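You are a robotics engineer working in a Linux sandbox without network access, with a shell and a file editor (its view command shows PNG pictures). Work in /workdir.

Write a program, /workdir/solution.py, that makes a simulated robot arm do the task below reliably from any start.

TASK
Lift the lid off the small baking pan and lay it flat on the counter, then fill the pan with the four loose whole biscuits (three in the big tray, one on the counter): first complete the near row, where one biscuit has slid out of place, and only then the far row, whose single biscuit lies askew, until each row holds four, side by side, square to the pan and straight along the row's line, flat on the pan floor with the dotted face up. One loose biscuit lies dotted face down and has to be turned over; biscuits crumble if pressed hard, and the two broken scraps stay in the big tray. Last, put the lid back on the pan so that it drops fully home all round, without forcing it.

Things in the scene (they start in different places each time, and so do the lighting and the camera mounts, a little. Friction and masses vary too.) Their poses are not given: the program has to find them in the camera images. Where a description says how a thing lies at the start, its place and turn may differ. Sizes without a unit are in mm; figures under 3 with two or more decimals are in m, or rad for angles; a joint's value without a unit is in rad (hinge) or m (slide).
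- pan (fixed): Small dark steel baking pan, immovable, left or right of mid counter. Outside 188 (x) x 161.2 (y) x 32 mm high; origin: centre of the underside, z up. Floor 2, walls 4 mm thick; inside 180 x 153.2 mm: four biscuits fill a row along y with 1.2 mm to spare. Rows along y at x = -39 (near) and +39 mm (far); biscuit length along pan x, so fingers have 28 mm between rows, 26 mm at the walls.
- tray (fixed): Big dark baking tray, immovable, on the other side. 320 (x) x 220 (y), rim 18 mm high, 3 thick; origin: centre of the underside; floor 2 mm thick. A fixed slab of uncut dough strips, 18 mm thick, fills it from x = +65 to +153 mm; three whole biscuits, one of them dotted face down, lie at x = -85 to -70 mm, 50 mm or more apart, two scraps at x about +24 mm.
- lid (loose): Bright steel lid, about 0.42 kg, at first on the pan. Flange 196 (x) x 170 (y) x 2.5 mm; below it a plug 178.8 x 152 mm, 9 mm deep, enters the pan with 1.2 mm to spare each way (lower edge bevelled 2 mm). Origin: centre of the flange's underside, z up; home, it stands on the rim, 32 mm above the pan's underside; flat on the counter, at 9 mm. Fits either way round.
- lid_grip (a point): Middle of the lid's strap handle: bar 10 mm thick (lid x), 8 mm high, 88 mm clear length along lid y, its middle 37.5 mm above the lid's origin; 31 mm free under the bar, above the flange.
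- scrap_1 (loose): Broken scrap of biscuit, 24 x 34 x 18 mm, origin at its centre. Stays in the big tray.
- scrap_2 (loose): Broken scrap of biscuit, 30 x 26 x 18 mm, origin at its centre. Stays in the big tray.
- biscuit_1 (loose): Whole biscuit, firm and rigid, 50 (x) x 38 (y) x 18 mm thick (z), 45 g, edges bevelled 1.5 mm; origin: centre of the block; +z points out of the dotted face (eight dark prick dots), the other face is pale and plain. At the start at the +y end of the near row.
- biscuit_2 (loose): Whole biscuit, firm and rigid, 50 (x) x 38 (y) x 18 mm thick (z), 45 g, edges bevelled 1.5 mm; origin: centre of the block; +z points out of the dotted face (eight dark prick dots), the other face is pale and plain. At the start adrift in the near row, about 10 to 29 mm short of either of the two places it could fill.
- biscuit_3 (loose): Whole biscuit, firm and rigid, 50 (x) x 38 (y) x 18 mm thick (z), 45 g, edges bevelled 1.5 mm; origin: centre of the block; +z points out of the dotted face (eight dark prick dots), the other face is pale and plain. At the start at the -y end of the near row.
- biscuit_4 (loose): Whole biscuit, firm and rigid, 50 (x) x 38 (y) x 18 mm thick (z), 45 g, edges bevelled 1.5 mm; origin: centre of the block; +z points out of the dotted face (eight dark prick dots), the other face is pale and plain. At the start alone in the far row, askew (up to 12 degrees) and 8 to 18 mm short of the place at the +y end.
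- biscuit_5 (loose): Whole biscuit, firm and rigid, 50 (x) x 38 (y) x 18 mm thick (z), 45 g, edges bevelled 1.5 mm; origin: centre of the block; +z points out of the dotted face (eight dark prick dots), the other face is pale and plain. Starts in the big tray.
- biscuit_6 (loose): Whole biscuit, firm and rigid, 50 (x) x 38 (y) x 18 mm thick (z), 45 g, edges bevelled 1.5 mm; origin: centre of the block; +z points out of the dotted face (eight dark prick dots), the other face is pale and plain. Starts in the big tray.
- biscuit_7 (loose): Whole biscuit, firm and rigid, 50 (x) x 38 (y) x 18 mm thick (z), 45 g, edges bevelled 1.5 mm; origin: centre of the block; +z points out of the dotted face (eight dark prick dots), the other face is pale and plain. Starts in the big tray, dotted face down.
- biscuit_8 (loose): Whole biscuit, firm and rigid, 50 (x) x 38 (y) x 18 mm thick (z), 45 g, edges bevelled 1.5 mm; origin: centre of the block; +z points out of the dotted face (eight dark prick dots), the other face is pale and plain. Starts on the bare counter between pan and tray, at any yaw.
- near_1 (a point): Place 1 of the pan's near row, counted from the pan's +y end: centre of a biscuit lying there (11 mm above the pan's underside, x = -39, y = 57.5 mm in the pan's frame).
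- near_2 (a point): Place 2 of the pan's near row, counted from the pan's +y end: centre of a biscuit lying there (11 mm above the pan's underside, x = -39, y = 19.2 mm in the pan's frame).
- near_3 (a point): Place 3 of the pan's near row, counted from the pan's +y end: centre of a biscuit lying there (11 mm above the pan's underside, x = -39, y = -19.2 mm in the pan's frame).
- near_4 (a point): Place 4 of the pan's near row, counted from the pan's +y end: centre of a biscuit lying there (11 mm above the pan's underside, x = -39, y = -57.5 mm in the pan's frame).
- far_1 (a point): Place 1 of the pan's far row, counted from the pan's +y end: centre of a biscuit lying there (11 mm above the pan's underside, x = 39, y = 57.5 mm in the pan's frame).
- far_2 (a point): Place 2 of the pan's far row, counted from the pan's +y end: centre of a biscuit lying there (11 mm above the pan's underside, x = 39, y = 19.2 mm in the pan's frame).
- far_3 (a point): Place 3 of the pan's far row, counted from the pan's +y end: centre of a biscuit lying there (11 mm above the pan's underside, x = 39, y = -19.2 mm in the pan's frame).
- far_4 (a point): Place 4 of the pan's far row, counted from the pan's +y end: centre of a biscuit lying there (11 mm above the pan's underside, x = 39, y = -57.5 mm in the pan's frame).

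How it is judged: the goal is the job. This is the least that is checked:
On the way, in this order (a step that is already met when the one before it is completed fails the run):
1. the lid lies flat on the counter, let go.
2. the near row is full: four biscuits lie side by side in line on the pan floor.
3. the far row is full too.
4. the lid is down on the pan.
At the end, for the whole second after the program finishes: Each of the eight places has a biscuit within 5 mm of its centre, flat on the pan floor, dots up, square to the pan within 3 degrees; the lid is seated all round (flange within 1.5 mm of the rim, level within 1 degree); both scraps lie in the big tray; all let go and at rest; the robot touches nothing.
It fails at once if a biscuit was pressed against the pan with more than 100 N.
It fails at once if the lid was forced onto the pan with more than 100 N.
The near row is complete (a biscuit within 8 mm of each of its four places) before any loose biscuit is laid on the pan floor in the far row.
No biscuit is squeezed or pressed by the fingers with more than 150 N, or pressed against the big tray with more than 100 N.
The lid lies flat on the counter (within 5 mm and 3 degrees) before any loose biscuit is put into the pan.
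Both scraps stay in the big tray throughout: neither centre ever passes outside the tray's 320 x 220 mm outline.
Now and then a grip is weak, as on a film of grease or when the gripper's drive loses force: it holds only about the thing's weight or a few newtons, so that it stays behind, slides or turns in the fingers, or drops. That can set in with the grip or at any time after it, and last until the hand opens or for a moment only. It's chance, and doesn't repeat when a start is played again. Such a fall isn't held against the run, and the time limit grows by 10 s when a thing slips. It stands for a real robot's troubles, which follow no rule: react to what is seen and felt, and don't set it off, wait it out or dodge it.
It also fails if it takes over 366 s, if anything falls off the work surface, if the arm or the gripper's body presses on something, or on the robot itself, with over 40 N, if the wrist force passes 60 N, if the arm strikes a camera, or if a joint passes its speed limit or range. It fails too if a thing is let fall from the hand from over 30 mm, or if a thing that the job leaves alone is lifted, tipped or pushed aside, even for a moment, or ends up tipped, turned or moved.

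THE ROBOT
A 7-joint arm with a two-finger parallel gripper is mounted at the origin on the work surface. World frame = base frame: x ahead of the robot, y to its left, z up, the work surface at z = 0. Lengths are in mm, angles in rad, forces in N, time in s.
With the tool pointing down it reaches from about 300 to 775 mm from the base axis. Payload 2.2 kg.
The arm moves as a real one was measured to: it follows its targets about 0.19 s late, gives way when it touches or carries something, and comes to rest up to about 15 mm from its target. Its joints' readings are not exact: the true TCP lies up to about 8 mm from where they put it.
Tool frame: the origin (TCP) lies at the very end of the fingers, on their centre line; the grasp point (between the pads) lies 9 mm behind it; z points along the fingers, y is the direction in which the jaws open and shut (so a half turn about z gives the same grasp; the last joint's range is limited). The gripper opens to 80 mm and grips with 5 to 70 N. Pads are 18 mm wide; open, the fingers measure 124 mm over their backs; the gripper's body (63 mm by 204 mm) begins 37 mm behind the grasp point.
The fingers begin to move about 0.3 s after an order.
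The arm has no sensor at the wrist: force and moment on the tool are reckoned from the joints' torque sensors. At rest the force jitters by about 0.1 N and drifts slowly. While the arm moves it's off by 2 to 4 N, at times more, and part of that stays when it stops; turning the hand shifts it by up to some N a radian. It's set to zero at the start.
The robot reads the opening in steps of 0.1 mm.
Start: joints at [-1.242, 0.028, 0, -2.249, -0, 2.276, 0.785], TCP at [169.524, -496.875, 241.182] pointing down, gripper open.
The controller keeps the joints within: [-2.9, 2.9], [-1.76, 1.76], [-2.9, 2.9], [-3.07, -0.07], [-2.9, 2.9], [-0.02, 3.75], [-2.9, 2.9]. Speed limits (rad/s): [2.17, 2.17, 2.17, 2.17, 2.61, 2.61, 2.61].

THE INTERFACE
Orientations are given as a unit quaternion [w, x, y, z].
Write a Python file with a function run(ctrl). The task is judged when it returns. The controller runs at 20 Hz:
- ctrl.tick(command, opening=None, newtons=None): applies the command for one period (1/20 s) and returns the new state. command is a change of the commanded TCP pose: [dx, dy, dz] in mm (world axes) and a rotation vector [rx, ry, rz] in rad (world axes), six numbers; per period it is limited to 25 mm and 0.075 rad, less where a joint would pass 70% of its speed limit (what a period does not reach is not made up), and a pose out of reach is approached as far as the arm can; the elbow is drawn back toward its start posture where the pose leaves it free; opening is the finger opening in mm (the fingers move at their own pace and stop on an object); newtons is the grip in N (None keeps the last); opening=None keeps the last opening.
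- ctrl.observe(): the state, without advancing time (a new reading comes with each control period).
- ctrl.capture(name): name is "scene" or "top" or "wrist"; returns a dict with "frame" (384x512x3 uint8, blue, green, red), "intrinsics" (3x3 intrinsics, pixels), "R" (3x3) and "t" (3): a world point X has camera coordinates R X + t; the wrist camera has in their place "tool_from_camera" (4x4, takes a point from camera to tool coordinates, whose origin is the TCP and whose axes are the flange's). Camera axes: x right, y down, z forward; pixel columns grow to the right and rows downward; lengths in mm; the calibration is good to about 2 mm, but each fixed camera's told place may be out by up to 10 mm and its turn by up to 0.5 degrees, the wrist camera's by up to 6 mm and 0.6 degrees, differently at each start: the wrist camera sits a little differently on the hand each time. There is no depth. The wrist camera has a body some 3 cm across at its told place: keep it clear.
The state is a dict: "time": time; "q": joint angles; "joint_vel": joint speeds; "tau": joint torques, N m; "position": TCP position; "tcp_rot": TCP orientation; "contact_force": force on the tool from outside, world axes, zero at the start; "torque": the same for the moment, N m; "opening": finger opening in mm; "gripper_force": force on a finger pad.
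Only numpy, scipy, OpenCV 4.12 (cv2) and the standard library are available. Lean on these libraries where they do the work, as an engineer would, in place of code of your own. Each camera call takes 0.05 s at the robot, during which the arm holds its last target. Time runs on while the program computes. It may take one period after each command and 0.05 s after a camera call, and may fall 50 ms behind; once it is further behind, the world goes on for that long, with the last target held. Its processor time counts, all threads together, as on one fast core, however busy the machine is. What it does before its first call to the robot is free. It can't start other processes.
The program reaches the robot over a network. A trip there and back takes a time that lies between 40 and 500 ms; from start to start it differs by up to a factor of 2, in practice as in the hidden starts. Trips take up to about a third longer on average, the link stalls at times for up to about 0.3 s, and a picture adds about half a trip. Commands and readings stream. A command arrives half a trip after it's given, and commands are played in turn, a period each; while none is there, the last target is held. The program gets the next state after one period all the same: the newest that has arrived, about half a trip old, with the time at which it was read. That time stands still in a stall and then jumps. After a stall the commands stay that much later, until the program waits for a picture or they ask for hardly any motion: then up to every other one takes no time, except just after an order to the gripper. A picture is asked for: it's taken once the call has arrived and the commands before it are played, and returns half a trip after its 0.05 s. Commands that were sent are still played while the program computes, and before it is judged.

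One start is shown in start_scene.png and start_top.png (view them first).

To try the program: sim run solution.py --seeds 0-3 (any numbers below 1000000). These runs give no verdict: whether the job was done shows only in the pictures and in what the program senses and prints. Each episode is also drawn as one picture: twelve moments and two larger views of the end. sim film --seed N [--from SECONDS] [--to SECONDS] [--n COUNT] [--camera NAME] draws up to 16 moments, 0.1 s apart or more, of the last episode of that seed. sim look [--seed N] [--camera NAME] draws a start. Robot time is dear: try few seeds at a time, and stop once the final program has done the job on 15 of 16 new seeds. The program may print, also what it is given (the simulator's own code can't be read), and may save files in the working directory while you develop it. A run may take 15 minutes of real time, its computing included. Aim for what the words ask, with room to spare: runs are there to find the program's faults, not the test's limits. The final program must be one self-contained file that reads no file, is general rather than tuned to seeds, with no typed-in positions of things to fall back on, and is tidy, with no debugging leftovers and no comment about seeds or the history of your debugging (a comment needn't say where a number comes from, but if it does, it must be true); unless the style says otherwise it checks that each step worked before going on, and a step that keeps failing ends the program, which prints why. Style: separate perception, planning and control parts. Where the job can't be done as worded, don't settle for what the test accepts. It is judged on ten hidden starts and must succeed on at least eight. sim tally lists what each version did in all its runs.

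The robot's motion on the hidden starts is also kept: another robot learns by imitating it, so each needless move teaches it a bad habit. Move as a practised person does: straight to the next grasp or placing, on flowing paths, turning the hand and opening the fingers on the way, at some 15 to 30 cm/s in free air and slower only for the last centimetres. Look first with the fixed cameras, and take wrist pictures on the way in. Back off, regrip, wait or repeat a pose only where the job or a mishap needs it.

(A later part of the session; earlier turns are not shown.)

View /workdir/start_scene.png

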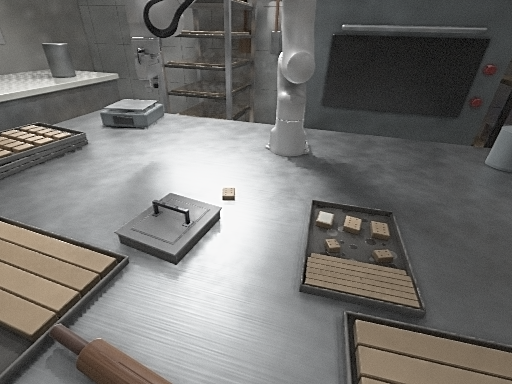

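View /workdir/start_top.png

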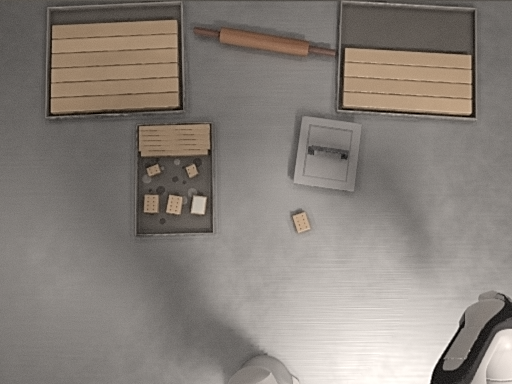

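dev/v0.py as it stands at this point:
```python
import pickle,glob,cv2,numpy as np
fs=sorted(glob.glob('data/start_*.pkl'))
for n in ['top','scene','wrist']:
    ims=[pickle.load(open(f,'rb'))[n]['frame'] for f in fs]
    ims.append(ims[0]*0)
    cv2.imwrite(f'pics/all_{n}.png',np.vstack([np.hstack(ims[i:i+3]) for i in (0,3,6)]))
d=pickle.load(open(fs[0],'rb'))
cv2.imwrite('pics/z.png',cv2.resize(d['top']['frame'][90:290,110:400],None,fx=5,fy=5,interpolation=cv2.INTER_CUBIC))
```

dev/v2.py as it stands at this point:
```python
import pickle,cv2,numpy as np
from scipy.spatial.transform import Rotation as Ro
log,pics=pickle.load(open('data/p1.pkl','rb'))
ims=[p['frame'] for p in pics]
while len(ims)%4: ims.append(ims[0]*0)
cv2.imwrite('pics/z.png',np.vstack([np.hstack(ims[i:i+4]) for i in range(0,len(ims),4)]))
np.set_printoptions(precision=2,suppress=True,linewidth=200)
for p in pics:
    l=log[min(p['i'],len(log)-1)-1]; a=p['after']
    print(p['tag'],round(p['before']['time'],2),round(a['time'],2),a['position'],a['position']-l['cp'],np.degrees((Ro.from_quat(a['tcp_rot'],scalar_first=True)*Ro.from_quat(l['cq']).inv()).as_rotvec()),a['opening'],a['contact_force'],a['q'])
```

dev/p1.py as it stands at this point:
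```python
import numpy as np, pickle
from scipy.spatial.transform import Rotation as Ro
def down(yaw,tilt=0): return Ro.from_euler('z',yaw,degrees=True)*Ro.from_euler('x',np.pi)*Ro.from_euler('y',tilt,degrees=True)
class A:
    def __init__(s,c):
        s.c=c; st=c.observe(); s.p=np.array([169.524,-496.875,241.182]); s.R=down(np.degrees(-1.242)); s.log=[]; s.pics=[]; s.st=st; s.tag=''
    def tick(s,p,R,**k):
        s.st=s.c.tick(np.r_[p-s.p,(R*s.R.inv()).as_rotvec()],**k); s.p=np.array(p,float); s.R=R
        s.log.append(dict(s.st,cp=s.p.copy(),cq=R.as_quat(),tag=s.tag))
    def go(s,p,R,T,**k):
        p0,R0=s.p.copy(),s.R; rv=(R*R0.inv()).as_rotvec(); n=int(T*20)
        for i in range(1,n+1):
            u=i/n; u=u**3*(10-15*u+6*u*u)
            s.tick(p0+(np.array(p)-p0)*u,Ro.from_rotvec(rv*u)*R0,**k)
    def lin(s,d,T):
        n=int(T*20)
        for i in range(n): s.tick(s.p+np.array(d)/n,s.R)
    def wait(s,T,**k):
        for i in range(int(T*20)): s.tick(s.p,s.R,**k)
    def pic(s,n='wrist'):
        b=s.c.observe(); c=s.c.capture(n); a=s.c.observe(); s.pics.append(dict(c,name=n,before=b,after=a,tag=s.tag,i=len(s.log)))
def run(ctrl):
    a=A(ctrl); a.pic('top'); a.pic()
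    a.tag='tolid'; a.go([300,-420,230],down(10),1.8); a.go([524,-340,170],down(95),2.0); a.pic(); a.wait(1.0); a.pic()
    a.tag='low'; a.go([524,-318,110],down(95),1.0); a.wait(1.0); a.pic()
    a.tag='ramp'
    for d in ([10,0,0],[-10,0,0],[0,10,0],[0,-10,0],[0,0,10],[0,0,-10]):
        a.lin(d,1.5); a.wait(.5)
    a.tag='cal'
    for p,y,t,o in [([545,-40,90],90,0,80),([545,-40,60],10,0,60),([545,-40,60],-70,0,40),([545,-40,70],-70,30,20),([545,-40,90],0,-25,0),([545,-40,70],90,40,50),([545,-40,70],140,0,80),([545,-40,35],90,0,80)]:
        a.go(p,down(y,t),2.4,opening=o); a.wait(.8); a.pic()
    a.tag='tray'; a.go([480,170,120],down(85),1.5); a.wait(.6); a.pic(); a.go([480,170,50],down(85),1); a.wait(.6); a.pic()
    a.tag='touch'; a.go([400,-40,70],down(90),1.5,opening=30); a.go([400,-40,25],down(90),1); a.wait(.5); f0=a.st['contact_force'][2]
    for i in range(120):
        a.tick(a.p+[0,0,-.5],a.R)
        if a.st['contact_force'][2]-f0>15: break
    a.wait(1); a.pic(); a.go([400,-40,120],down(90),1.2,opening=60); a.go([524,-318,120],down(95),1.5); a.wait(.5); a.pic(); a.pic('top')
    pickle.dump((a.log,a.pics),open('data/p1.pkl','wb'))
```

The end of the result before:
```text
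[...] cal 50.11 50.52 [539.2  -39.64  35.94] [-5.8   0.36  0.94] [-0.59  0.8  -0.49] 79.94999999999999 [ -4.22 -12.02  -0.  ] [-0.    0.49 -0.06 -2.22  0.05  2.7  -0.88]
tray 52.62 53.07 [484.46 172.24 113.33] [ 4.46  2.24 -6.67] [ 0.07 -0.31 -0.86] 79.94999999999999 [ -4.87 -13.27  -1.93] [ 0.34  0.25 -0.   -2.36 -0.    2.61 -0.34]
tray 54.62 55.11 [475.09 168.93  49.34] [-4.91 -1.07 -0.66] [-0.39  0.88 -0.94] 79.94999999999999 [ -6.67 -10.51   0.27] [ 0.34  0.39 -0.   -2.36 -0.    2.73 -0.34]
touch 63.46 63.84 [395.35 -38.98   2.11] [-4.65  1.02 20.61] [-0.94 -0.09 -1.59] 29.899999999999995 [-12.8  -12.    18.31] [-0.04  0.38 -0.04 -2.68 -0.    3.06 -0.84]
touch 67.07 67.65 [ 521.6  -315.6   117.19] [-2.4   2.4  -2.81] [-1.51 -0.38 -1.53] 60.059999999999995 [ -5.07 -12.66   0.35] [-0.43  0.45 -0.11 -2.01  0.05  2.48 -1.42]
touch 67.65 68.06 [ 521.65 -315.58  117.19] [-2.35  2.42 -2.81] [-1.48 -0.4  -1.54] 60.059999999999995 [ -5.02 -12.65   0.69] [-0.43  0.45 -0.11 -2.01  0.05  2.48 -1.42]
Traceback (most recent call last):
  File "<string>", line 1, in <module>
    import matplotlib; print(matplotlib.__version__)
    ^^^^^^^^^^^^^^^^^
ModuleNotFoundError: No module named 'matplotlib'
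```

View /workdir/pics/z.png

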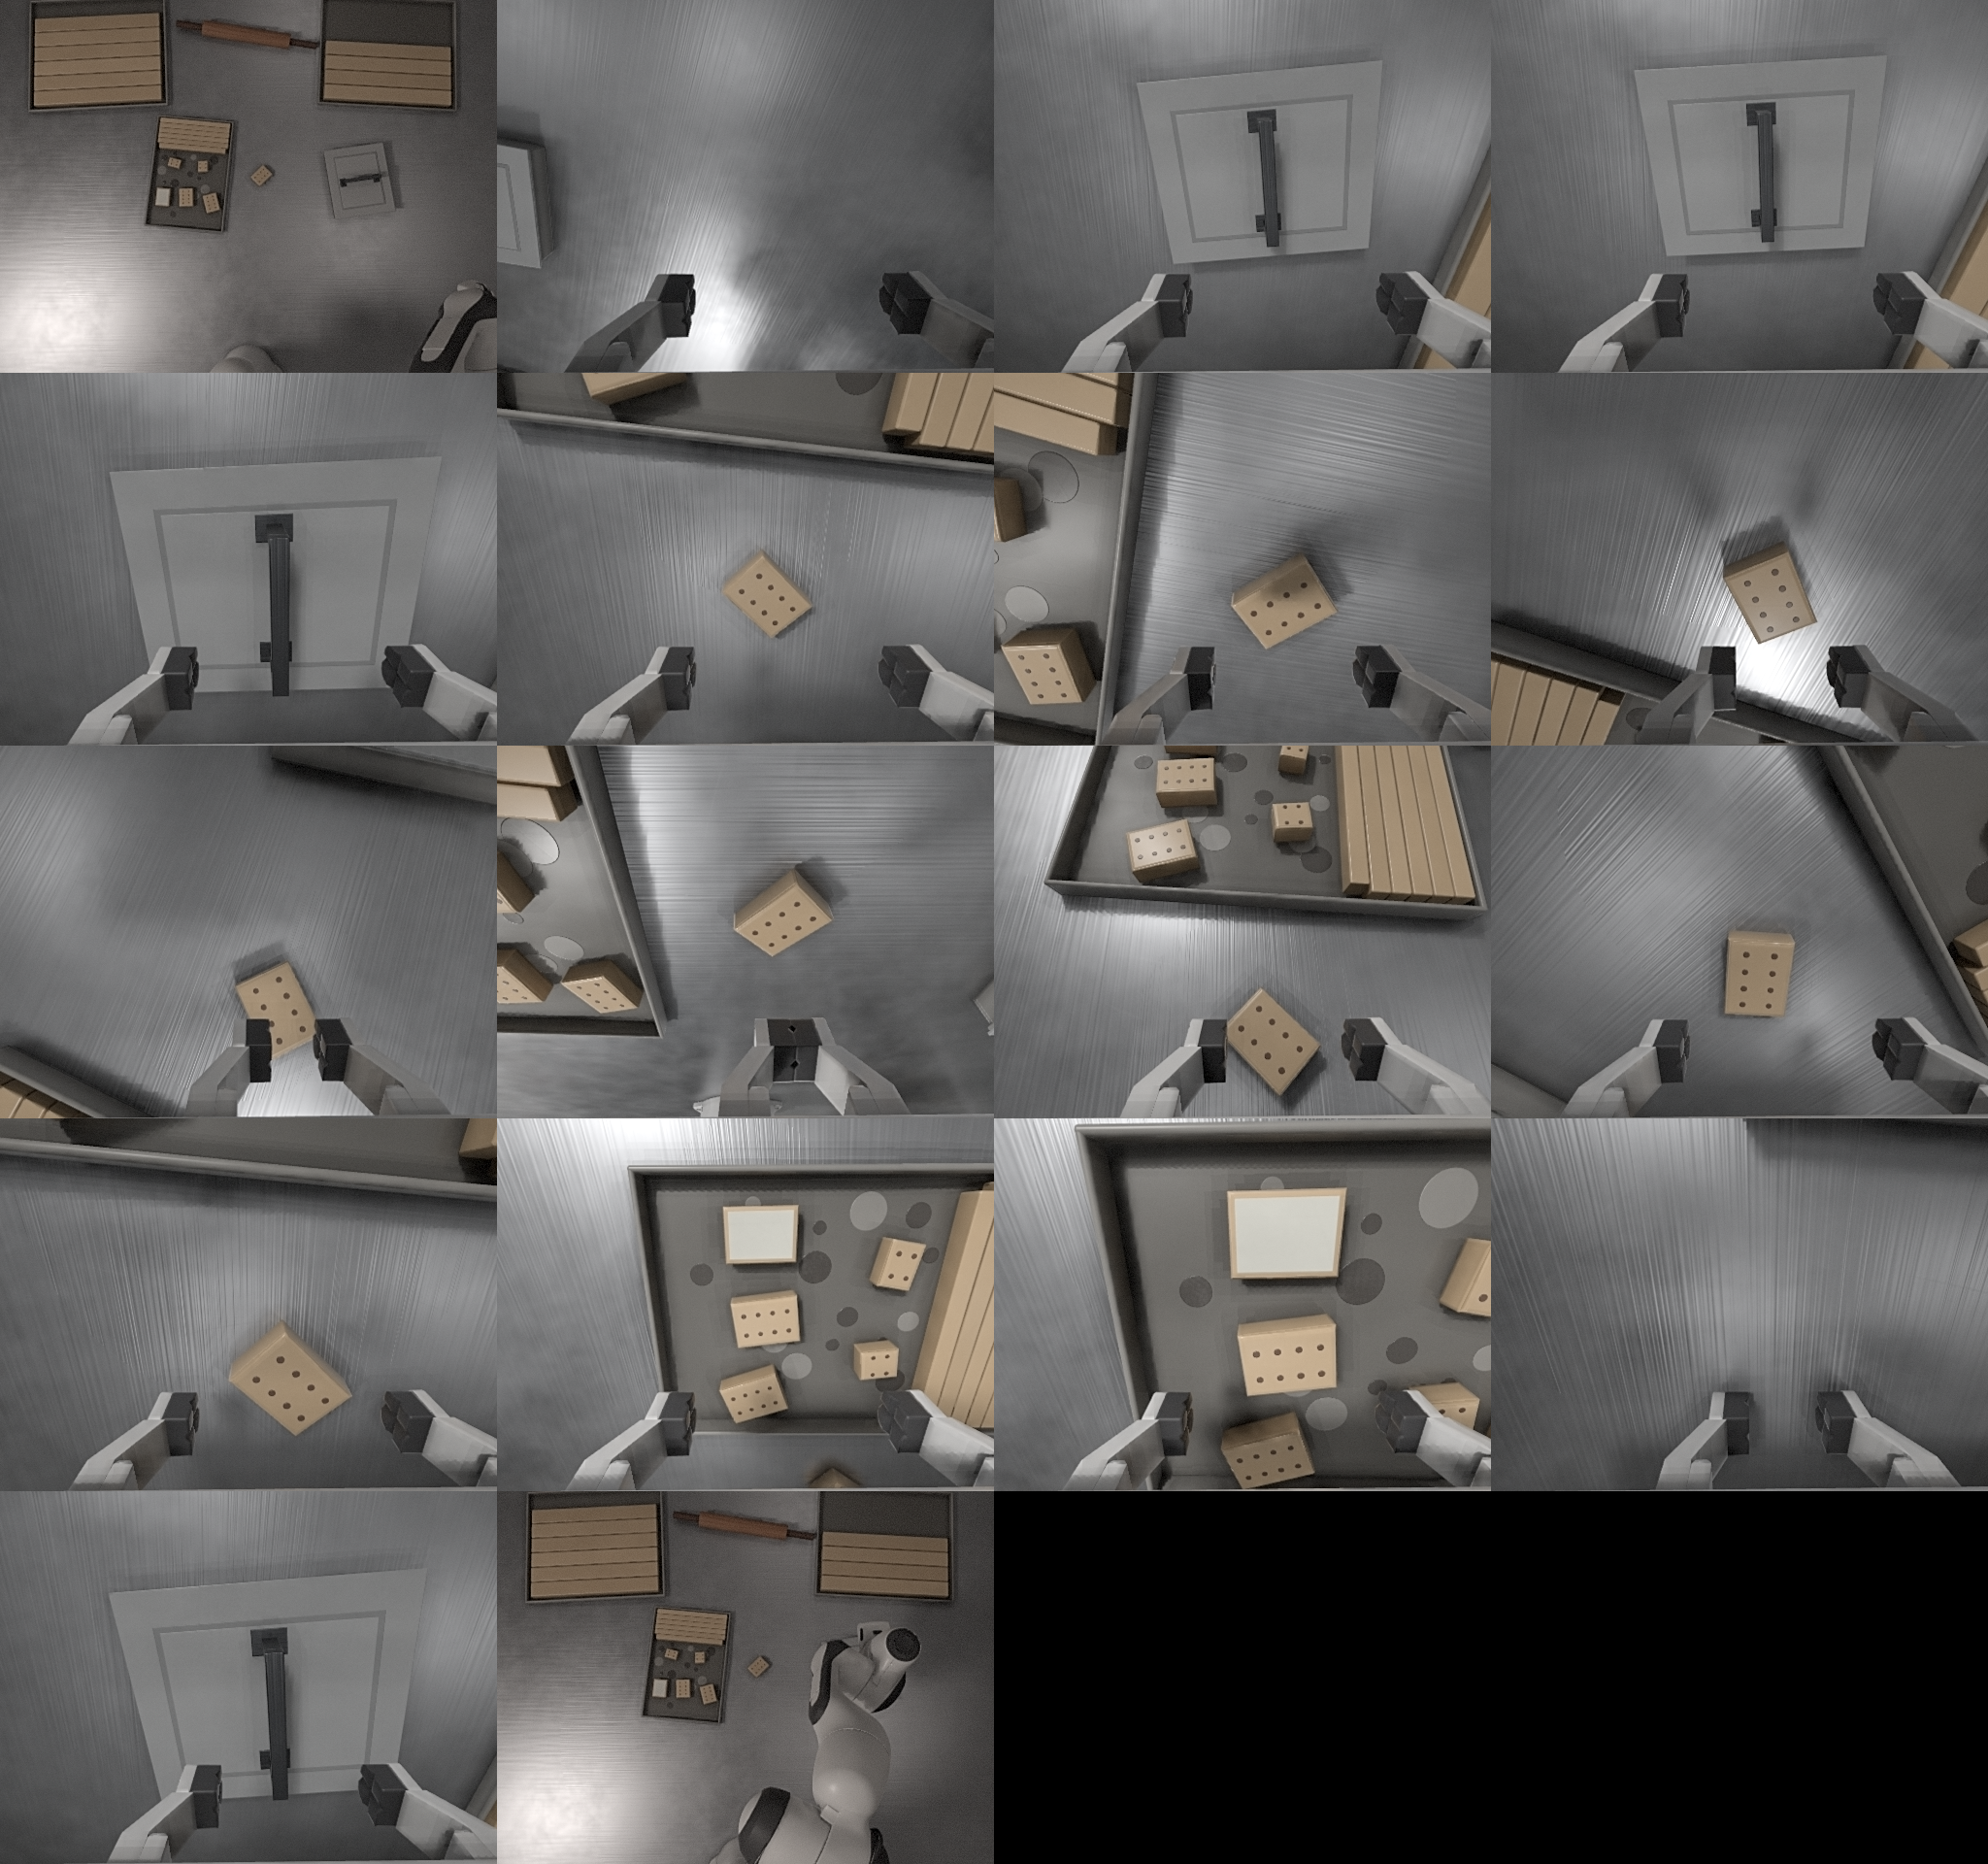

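```bash
cd /workdir; cat > dev/plot.py <<'E'
import cv2,numpy as np
COL=[(0,0,220),(0,150,0),(220,0,0),(0,150,200),(180,0,180),(150,150,0),(0,0,0)]
def plot(t,panels,fn='pics/z.png',W=1800,H=260,marks=()):
    out=[]; t=np.asarray(t)
    for name,Y in panels:
        Y=np.asarray(Y,float).reshape(len(t),-1); im=np.full((H,W,3),255,np.uint8)
        lo,hi=np.nanmin(Y),np.nanmax(Y); hi+=1e-6; r=hi-lo; lo-=.05*r; hi+=.05*r
        X=lambda v:50+(v-t[0])/(t[-1]-t[0])*(W-60); F=lambda v:H-15-(v-lo)/(hi-lo)*(H-20)
        st=10**np.floor(np.log10(r/2)); st*= 1 if r/st<9 else 2
        for v in np.arange(np.ceil(lo/st)*st,hi,st):
            cv2.line(im,(50,int(F(v))),(W,int(F(v))),(220,220,220) if abs(v)>1e-9 else (120,120,120)); cv2.putText(im,'%g'%round(v,4),(0,int(F(v))+4),0,.4,(0,0,0))
        ts=max(1,int((t[-1]-t[0])/30))
        for v in np.arange(np.ceil(t[0]),t[-1],ts):
            cv2.line(im,(int(X(v)),0),(int(X(v)),H-15),(230,230,230)); cv2.putText(im,'%d'%v,(int(X(v))-5,H-2),0,.4,(0,0,0))
        for k in range(Y.shape[1]): cv2.polylines(im,[(np.c_[X(t),F(Y[:,k])]*16).astype(np.int32)],False,COL[k%7],1,cv2.LINE_AA,4)
        cv2.putText(im,name,(60,15),0,.55,(0,0,0)); out.append(im)
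    cv2.imwrite(fn,np.vstack(out))
E
cat > dev/v3.py <<'E'
import pickle,sys,numpy as np
sys.path.insert(0,'dev')
from plot import plot
from scipy.spatial.transform import Rotation as Ro
log,pics=pickle.load(open('data/p1.pkl','rb'))
for tag,fn in (('ramp','z'),('touch','z2'),('cal','z3')):
    L=[l for l in log if l['tag']==tag]
    G=lambda k:np.array([l[k] for l in L]); t=np.arange(len(L))*.05
    er=np.degrees((Ro.from_quat(G('tcp_rot'),scalar_first=True)*Ro.from_quat(G('cq')).inv()).as_rotvec())
    plot(t,[('pos',np.c_[G('position')-G('cp')[0],G('cp')-G('cp')[0]]),('err',G('position')-G('cp')),('rot',er),('F',G('contact_force')),('q',G('q')-G('q')[0]),('dt',np.diff(G('time'),prepend=G('time')[0]))],f'pics/{fn}.png')
E
python3 dev/v3.py
```

View /workdir/pics/z.png

View /workdir/pics/z2.png

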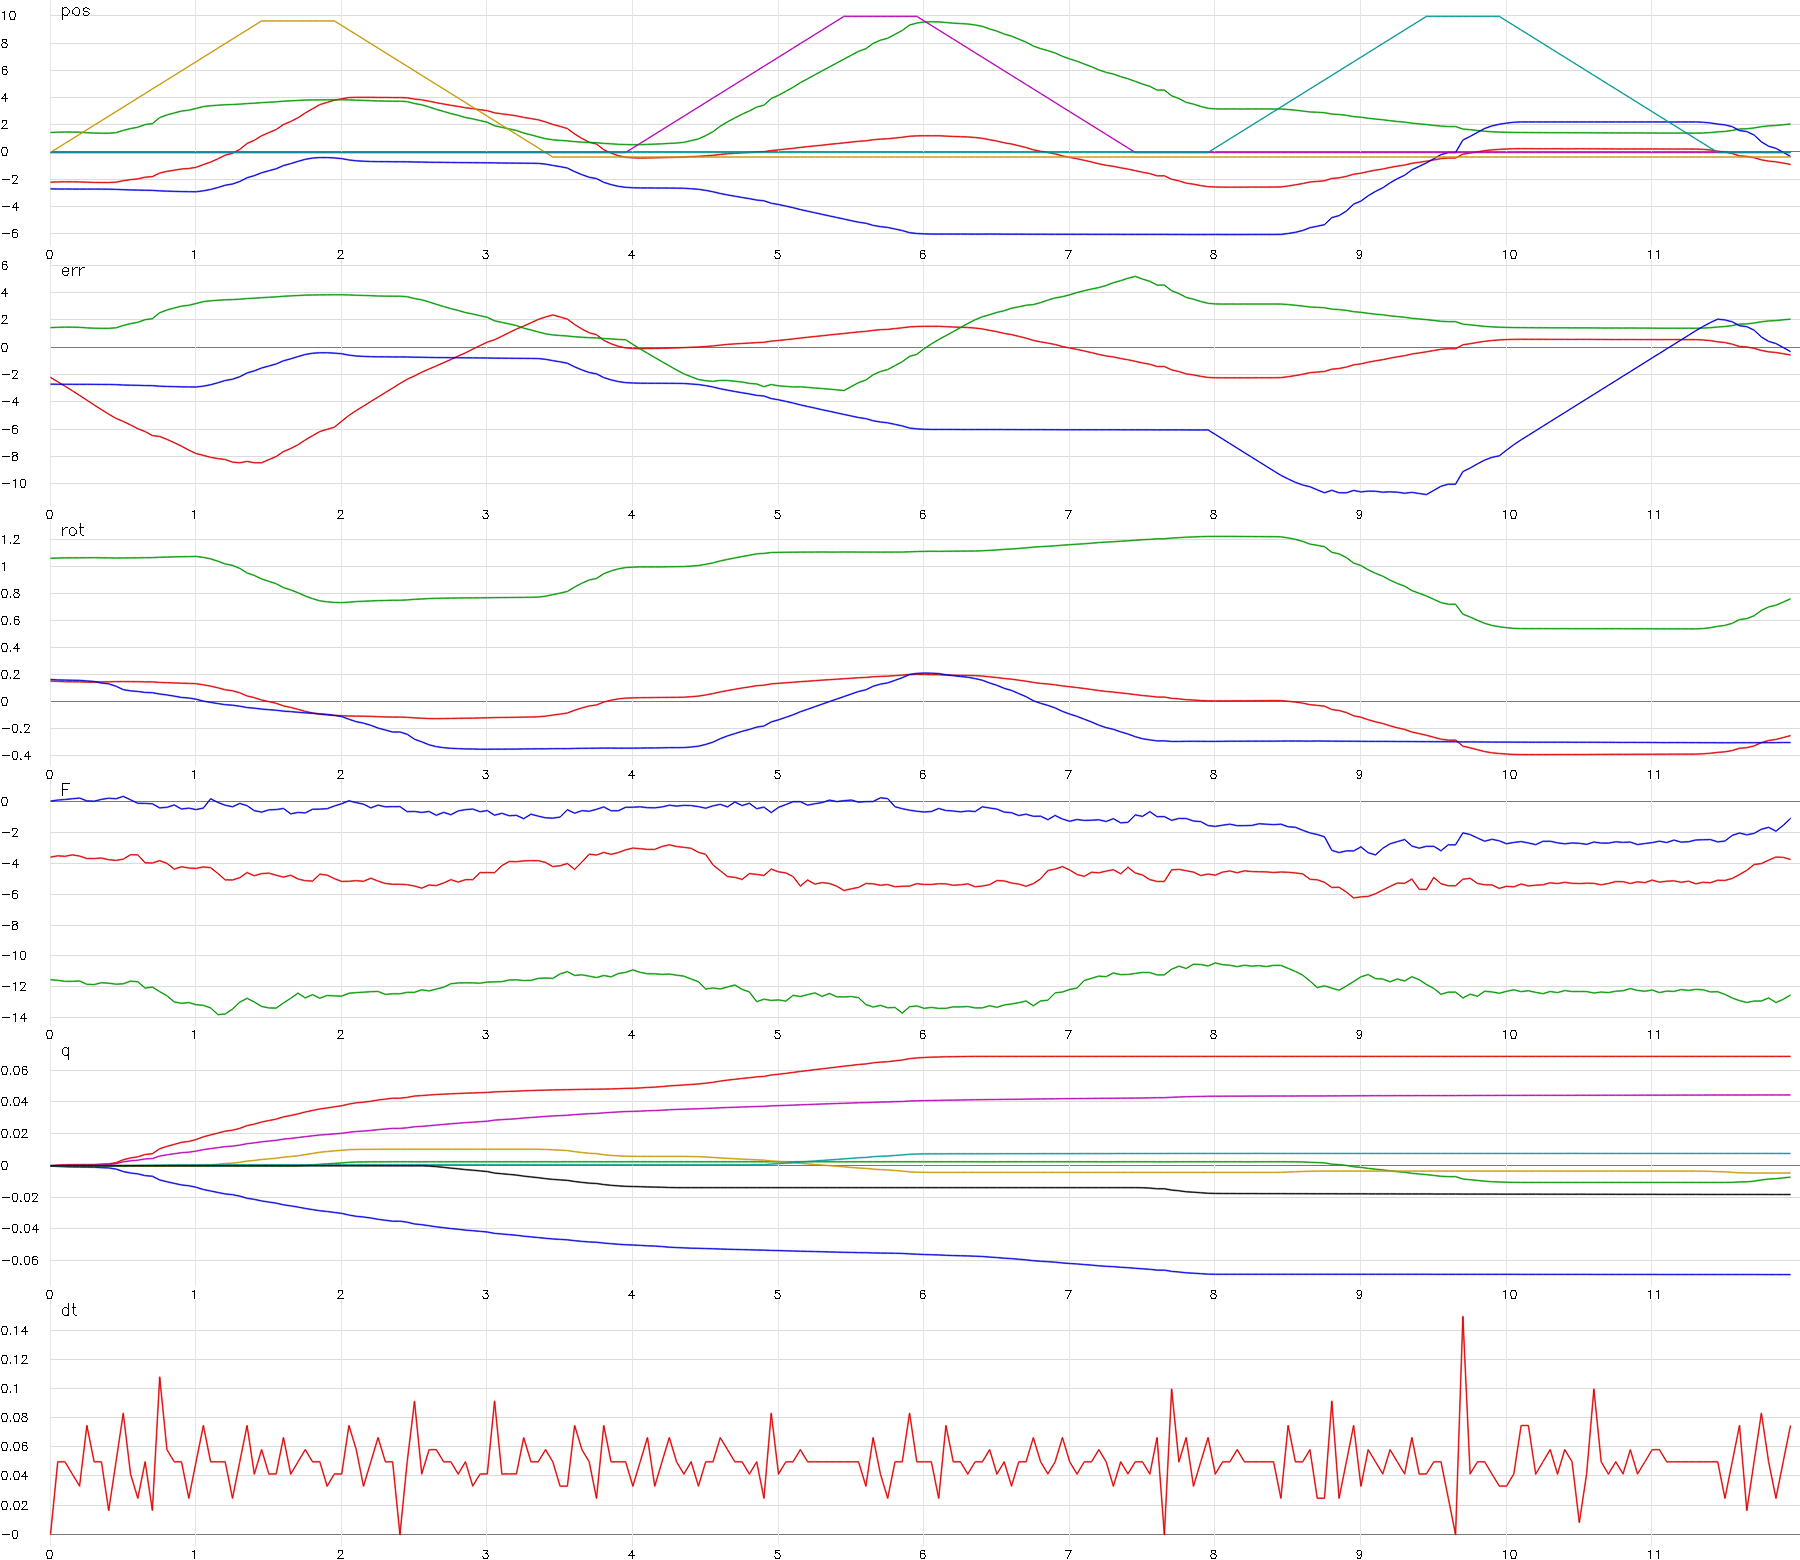

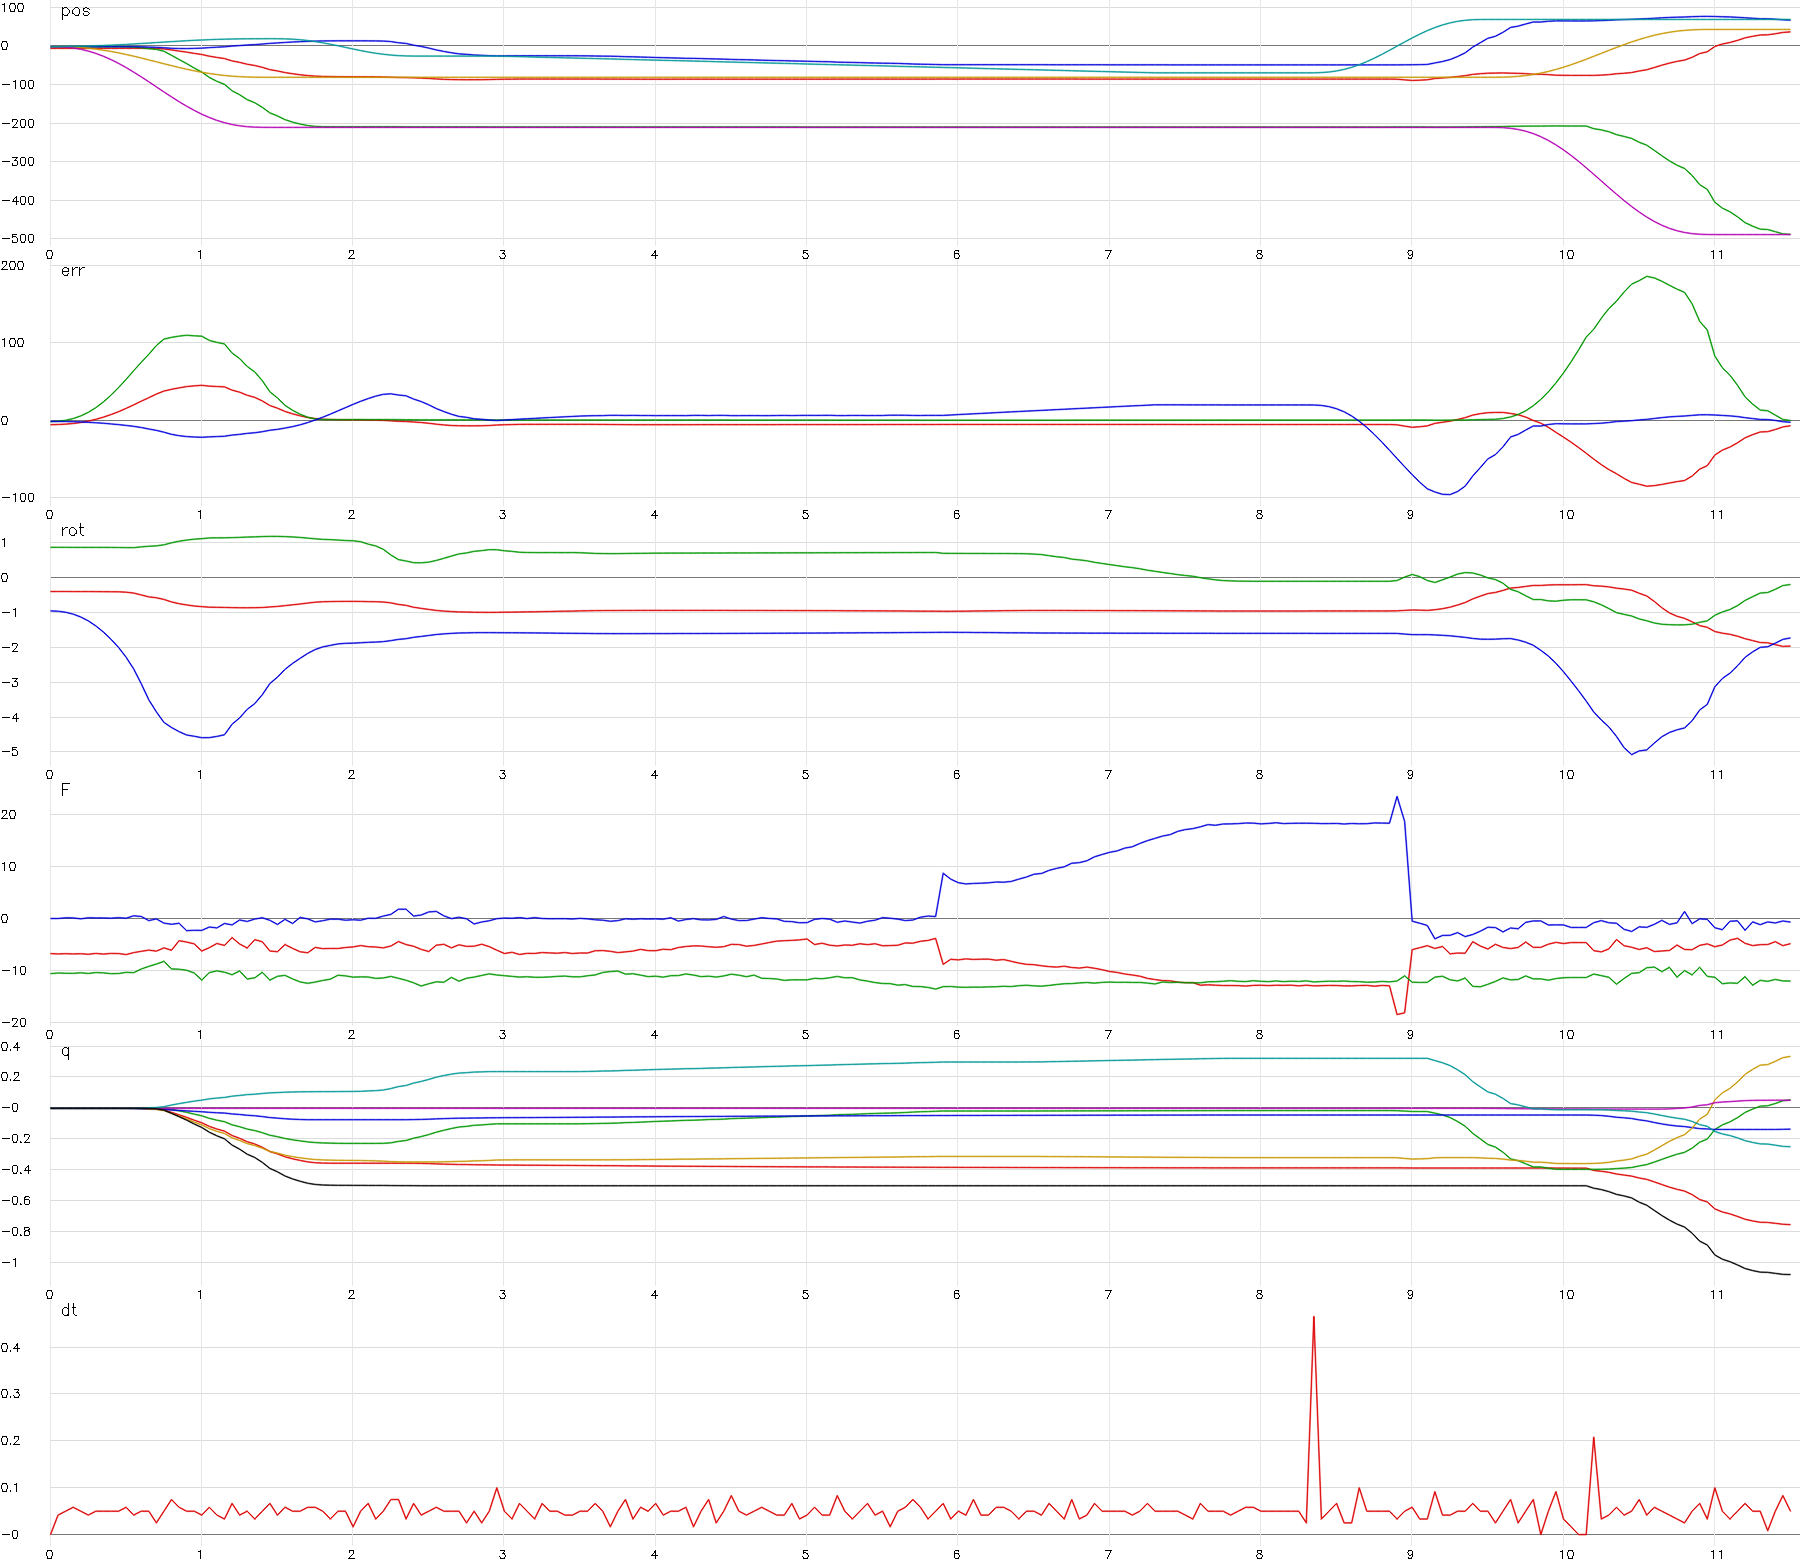

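```bash
cd /workdir; cat > dev/kin.py <<'E'
import numpy as np
from scipy.spatial.transform import Rotation as Ro
DH=[(0,333,0),(0,0,-np.pi/2),(0,316,np.pi/2),(82.5,0,np.pi/2),(-82.5,384,-np.pi/2),(0,0,np.pi/2),(88,0,np.pi/2)]
def fk(q,L=107+103.4+9):
    T=np.eye(4); O=[];Z=[]
    for (a,d,al),th in zip(DH,q):
        ca,sa,c,s=np.cos(al),np.sin(al),np.cos(th),np.sin(th)
        T=T@np.array([[c,-s,0,a],[s*ca,c*ca,-sa,-d*sa],[s*sa,c*sa,ca,d*ca],[0,0,0,1]]); O.append(T[:3,3]);Z.append(T[:3,2])
    c=np.sqrt(.5); T=T@np.array([[c,c,0,0],[-c,c,0,0],[0,0,1,L],[0,0,0,1]])
    Z=np.array(Z); J=np.vstack([np.cross(Z,T[:3,3]-np.array(O)).T/1000,Z.T])
    return T,J
def perr(p,R,T): return np.r_[(p-T[:3,3])/1000,Ro.from_matrix(R@T[:3,:3].T).as_rotvec()]
Q0=np.array([-1.242,.028,0,-2.249,0,2.276,.785])
E
cat > dev/id1.py <<'E'
import pickle,sys,numpy as np
sys.path.insert(0,'dev')
from plot import plot
from kin import *
np.set_printoptions(precision=4,suppress=True,linewidth=200)
log,pics=pickle.load(open('data/p1.pkl','rb'))
for l in log[::200]:
    T,J=fk(l['q']); print(perr(l['position'],Ro.from_quat(l['tcp_rot'],scalar_first=True).as_matrix(),T)*1000)
print(fk(Q0)[0])
G=lambda k:np.array([l[k] for l in log]); q=G('q'); cp=G('cp'); cR=Ro.from_quat(G('cq')).as_matrix()
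def sim(k,w):
    x=Q0.copy(); out=[]
    for p,R in zip(cp,cR):
        for it in range(2):
            T,J=fk(x); Jp=np.linalg.pinv(J); x=x+Jp@perr(p,R,T)+((np.eye(7)-Jp@J)@(k*w*(Q0-x)) if it==0 else 0)
        out.append(x)
    return np.array(out)
for w in ([0,0,1,0,0,0,0],[0,0,1,0,1,0,0],[1]*7,[0,1,1,1,1,1,0]):
  for k in (.02,.04,.06,.1):
    qc=sim(k,np.array(w)); print(w,k,np.std(qc[:-9]-q[9:],0))
qc=sim(.05,np.array([0,0,1,0,0,0,0]))
plot(np.arange(len(q))*.05,[('q%d'%(j+1),np.c_[q[:,j],qc[:,j]]) for j in (0,2,4,6)])
E
python3 dev/id1.py
```

View /workdir/pics/z.png

```text
[ 0.0002 -0.0006  0.2    -0.      0.     -0.0012]
[ 0.0027  0.0004  0.2    -0.     -0.     -0.0012]
[ 0.0041 -0.0004  0.2    -0.      0.     -0.0012]
[-0.0134  0.0479  0.1937  0.0001 -0.0003 -0.0011]
[ 0.0133 -0.0398  0.1956 -0.0001  0.0002 -0.0011]
[ 0.0038  0.0023  0.2    -0.     -0.     -0.0012]
[[   0.3233   -0.9463   -0.0003  169.4576]
 [  -0.9463   -0.3233    0.0009 -496.6803]
 [  -0.001    -0.       -1.      240.6503]
 [   0.        0.        0.        1.    ]]
[0, 0, 1, 0, 0, 0, 0] 0.02 [0.0671 0.0319 0.0633 0.0282 0.0687 0.026  0.065 ]
[0, 0, 1, 0, 0, 0, 0] 0.04 [0.0552 0.0291 0.0526 0.0278 0.0378 0.0245 0.0528]
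[0, 0, 1, 0, 0, 0, 0] 0.06 [0.0969 0.0315 0.0936 0.0284 0.0737 0.0308 0.0706]
[0, 0, 1, 0, 0, 0, 0] 0.1 [0.1461 0.034  0.1426 0.0294 0.1092 0.0426 0.0912]
[0, 0, 1, 0, 1, 0, 0] 0.02 [0.0519 0.0294 0.0478 0.0279 0.0535 0.0237 0.0546]
[0, 0, 1, 0, 1, 0, 0] 0.04 [0.0293 0.0274 0.0255 0.0276 0.0272 0.0219 0.0492]
[0, 0, 1, 0, 1, 0, 0] 0.06 [0.0403 0.0273 0.0369 0.0276 0.035  0.022  0.0553]
[0, 0, 1, 0, 1, 0, 0] 0.1 [0.0589 0.0275 0.0554 0.0276 0.0486 0.0228 0.0639]
[1, 1, 1, 1, 1, 1, 1] 0.02 [0.2103 0.0819 0.1892 0.0383 0.2442 0.0491 0.1779]
[1, 1, 1, 1, 1, 1, 1] 0.04 [0.2009 0.0823 0.1793 0.0384 0.2423 0.051  0.1772]
[1, 1, 1, 1, 1, 1, 1] 0.06 [0.1978 0.0826 0.176  0.0385 0.2424 0.053  0.1775]
[1, 1, 1, 1, 1, 1, 1] 0.1 [0.1959 0.0829 0.174  0.0387 0.2429 0.0555 0.1781]
[0, 1, 1, 1, 1, 1, 0] 0.02 [0.0406 0.0285 0.037  0.0278 0.0378 0.023  0.0485]
[0, 1, 1, 1, 1, 1, 0] 0.04 [0.0342 0.0278 0.0304 0.0276 0.0284 0.0224 0.0512]
[0, 1, 1, 1, 1, 1, 0] 0.06 [0.0555 0.0286 0.0516 0.0278 0.0487 0.0241 0.0614]
[0, 1, 1, 1, 1, 1, 0] 0.1 [0.0774 0.0295 0.0733 0.028  0.0666 0.0264 0.0721]
```

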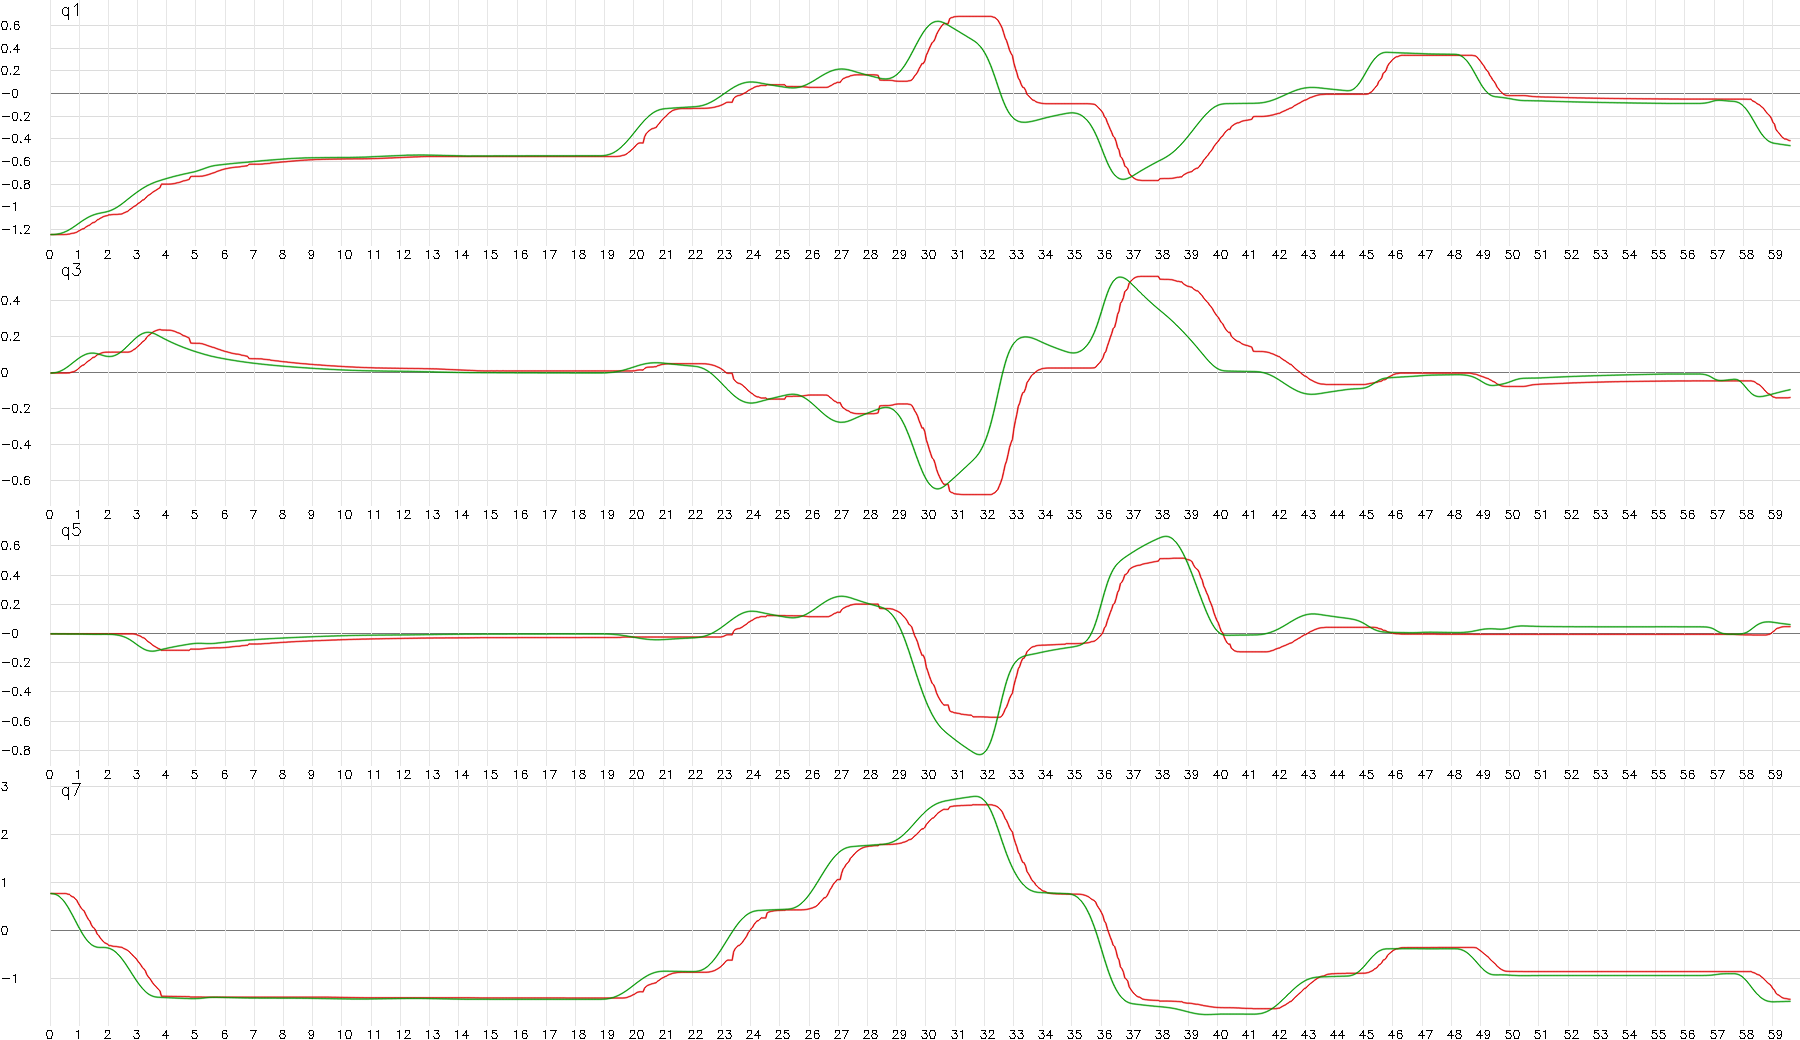

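```bash
cd /workdir; python3 - <<'E'
s=open('dev/p1.py').read()
s=s[:s.index('def run')]+'''def run(ctrl):
    a=A(ctrl); a.pic(); rng=np.random.default_rng(0)
    a.tag='id'
    for c,y in (([520,-318,150],95),([450,0,120],90),([600,250,120],80)):
        a.go(c,down(y),4.0); a.wait(1)
        for k in range(9):
            a.go(np.array(c)+rng.uniform(-18,18,3),Ro.from_rotvec(rng.uniform(-.04,.04,3))*down(y),1.4); a.wait(.9)
    a.tag='lid'; a.go([524,-318,150],down(95),3.0,opening=50); a.wait(.5); a.pic()
    pickle.dump((a.log,a.pics),open('data/p2.pkl','wb'))
'''
open('dev/p2.py','w').write(s)
E
sim run dev/p2.py --seeds 0
cat > dev/id2.py <<'E'
import pickle,sys,numpy as np
sys.path.insert(0,'dev')
from plot import plot
from kin import *
from scipy.optimize import least_squares
np.set_printoptions(precision=4,suppress=True,linewidth=200)
D=[]
for f in ('p1','p2'):
    log,pics=pickle.load(open(f'data/{f}.pkl','rb'))
    G=lambda k:np.array([l[k] for l in log]); D.append(dict(q=G('q'),cp=G('cp'),cR=Ro.from_quat(G('cq')).as_matrix(),v=G('joint_vel'),tau=G('tau'),t=G('time'),F=G('contact_force')))
def sim(d,w):
    x=Q0.copy(); out=[]
    for p,R in zip(d['cp'],d['cR']):
        for it in range(2):
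            T,J=fk(x,219.2); Jp=np.linalg.pinv(J); x=x+Jp@perr(p,R,T)+((np.eye(7)-Jp@J)@(w*(Q0-x)) if it==0 else 0)
        out.append(x)
    return np.array(out)
if __name__=='__main__':
  def res(w):
    r=[]
    for d in D:
        qc=sim(d,w); still=np.linalg.norm(d['cp'][10:]-d['cp'][:-10],axis=1)<3
        r.append((qc[1:-9]-d['q'][10:])[still][:,[0,2]]@[1,-1])
    return np.concatenate(r)
  s=least_squares(res,np.array([0,.03,.03,.03,.03,.03,0])+1e-3,max_nfev=6); print(s.x,np.std(s.fun))
E
python3 dev/id2.py
```

```text
seed 0: ran (82.96 s)
  peaks (forces smoothed over 0.04 s; joint_speed as a share of its limit): {'wrist_N': 2.54, 'joint_speed': 0.37}
seed 0 drawn, picture: /workdir/pics/film_10_0.png
1 run
[-0.0001  0.0759  0.024  -0.4186  0.0656  0.1914  0.0002] 0.028075430531701532
```

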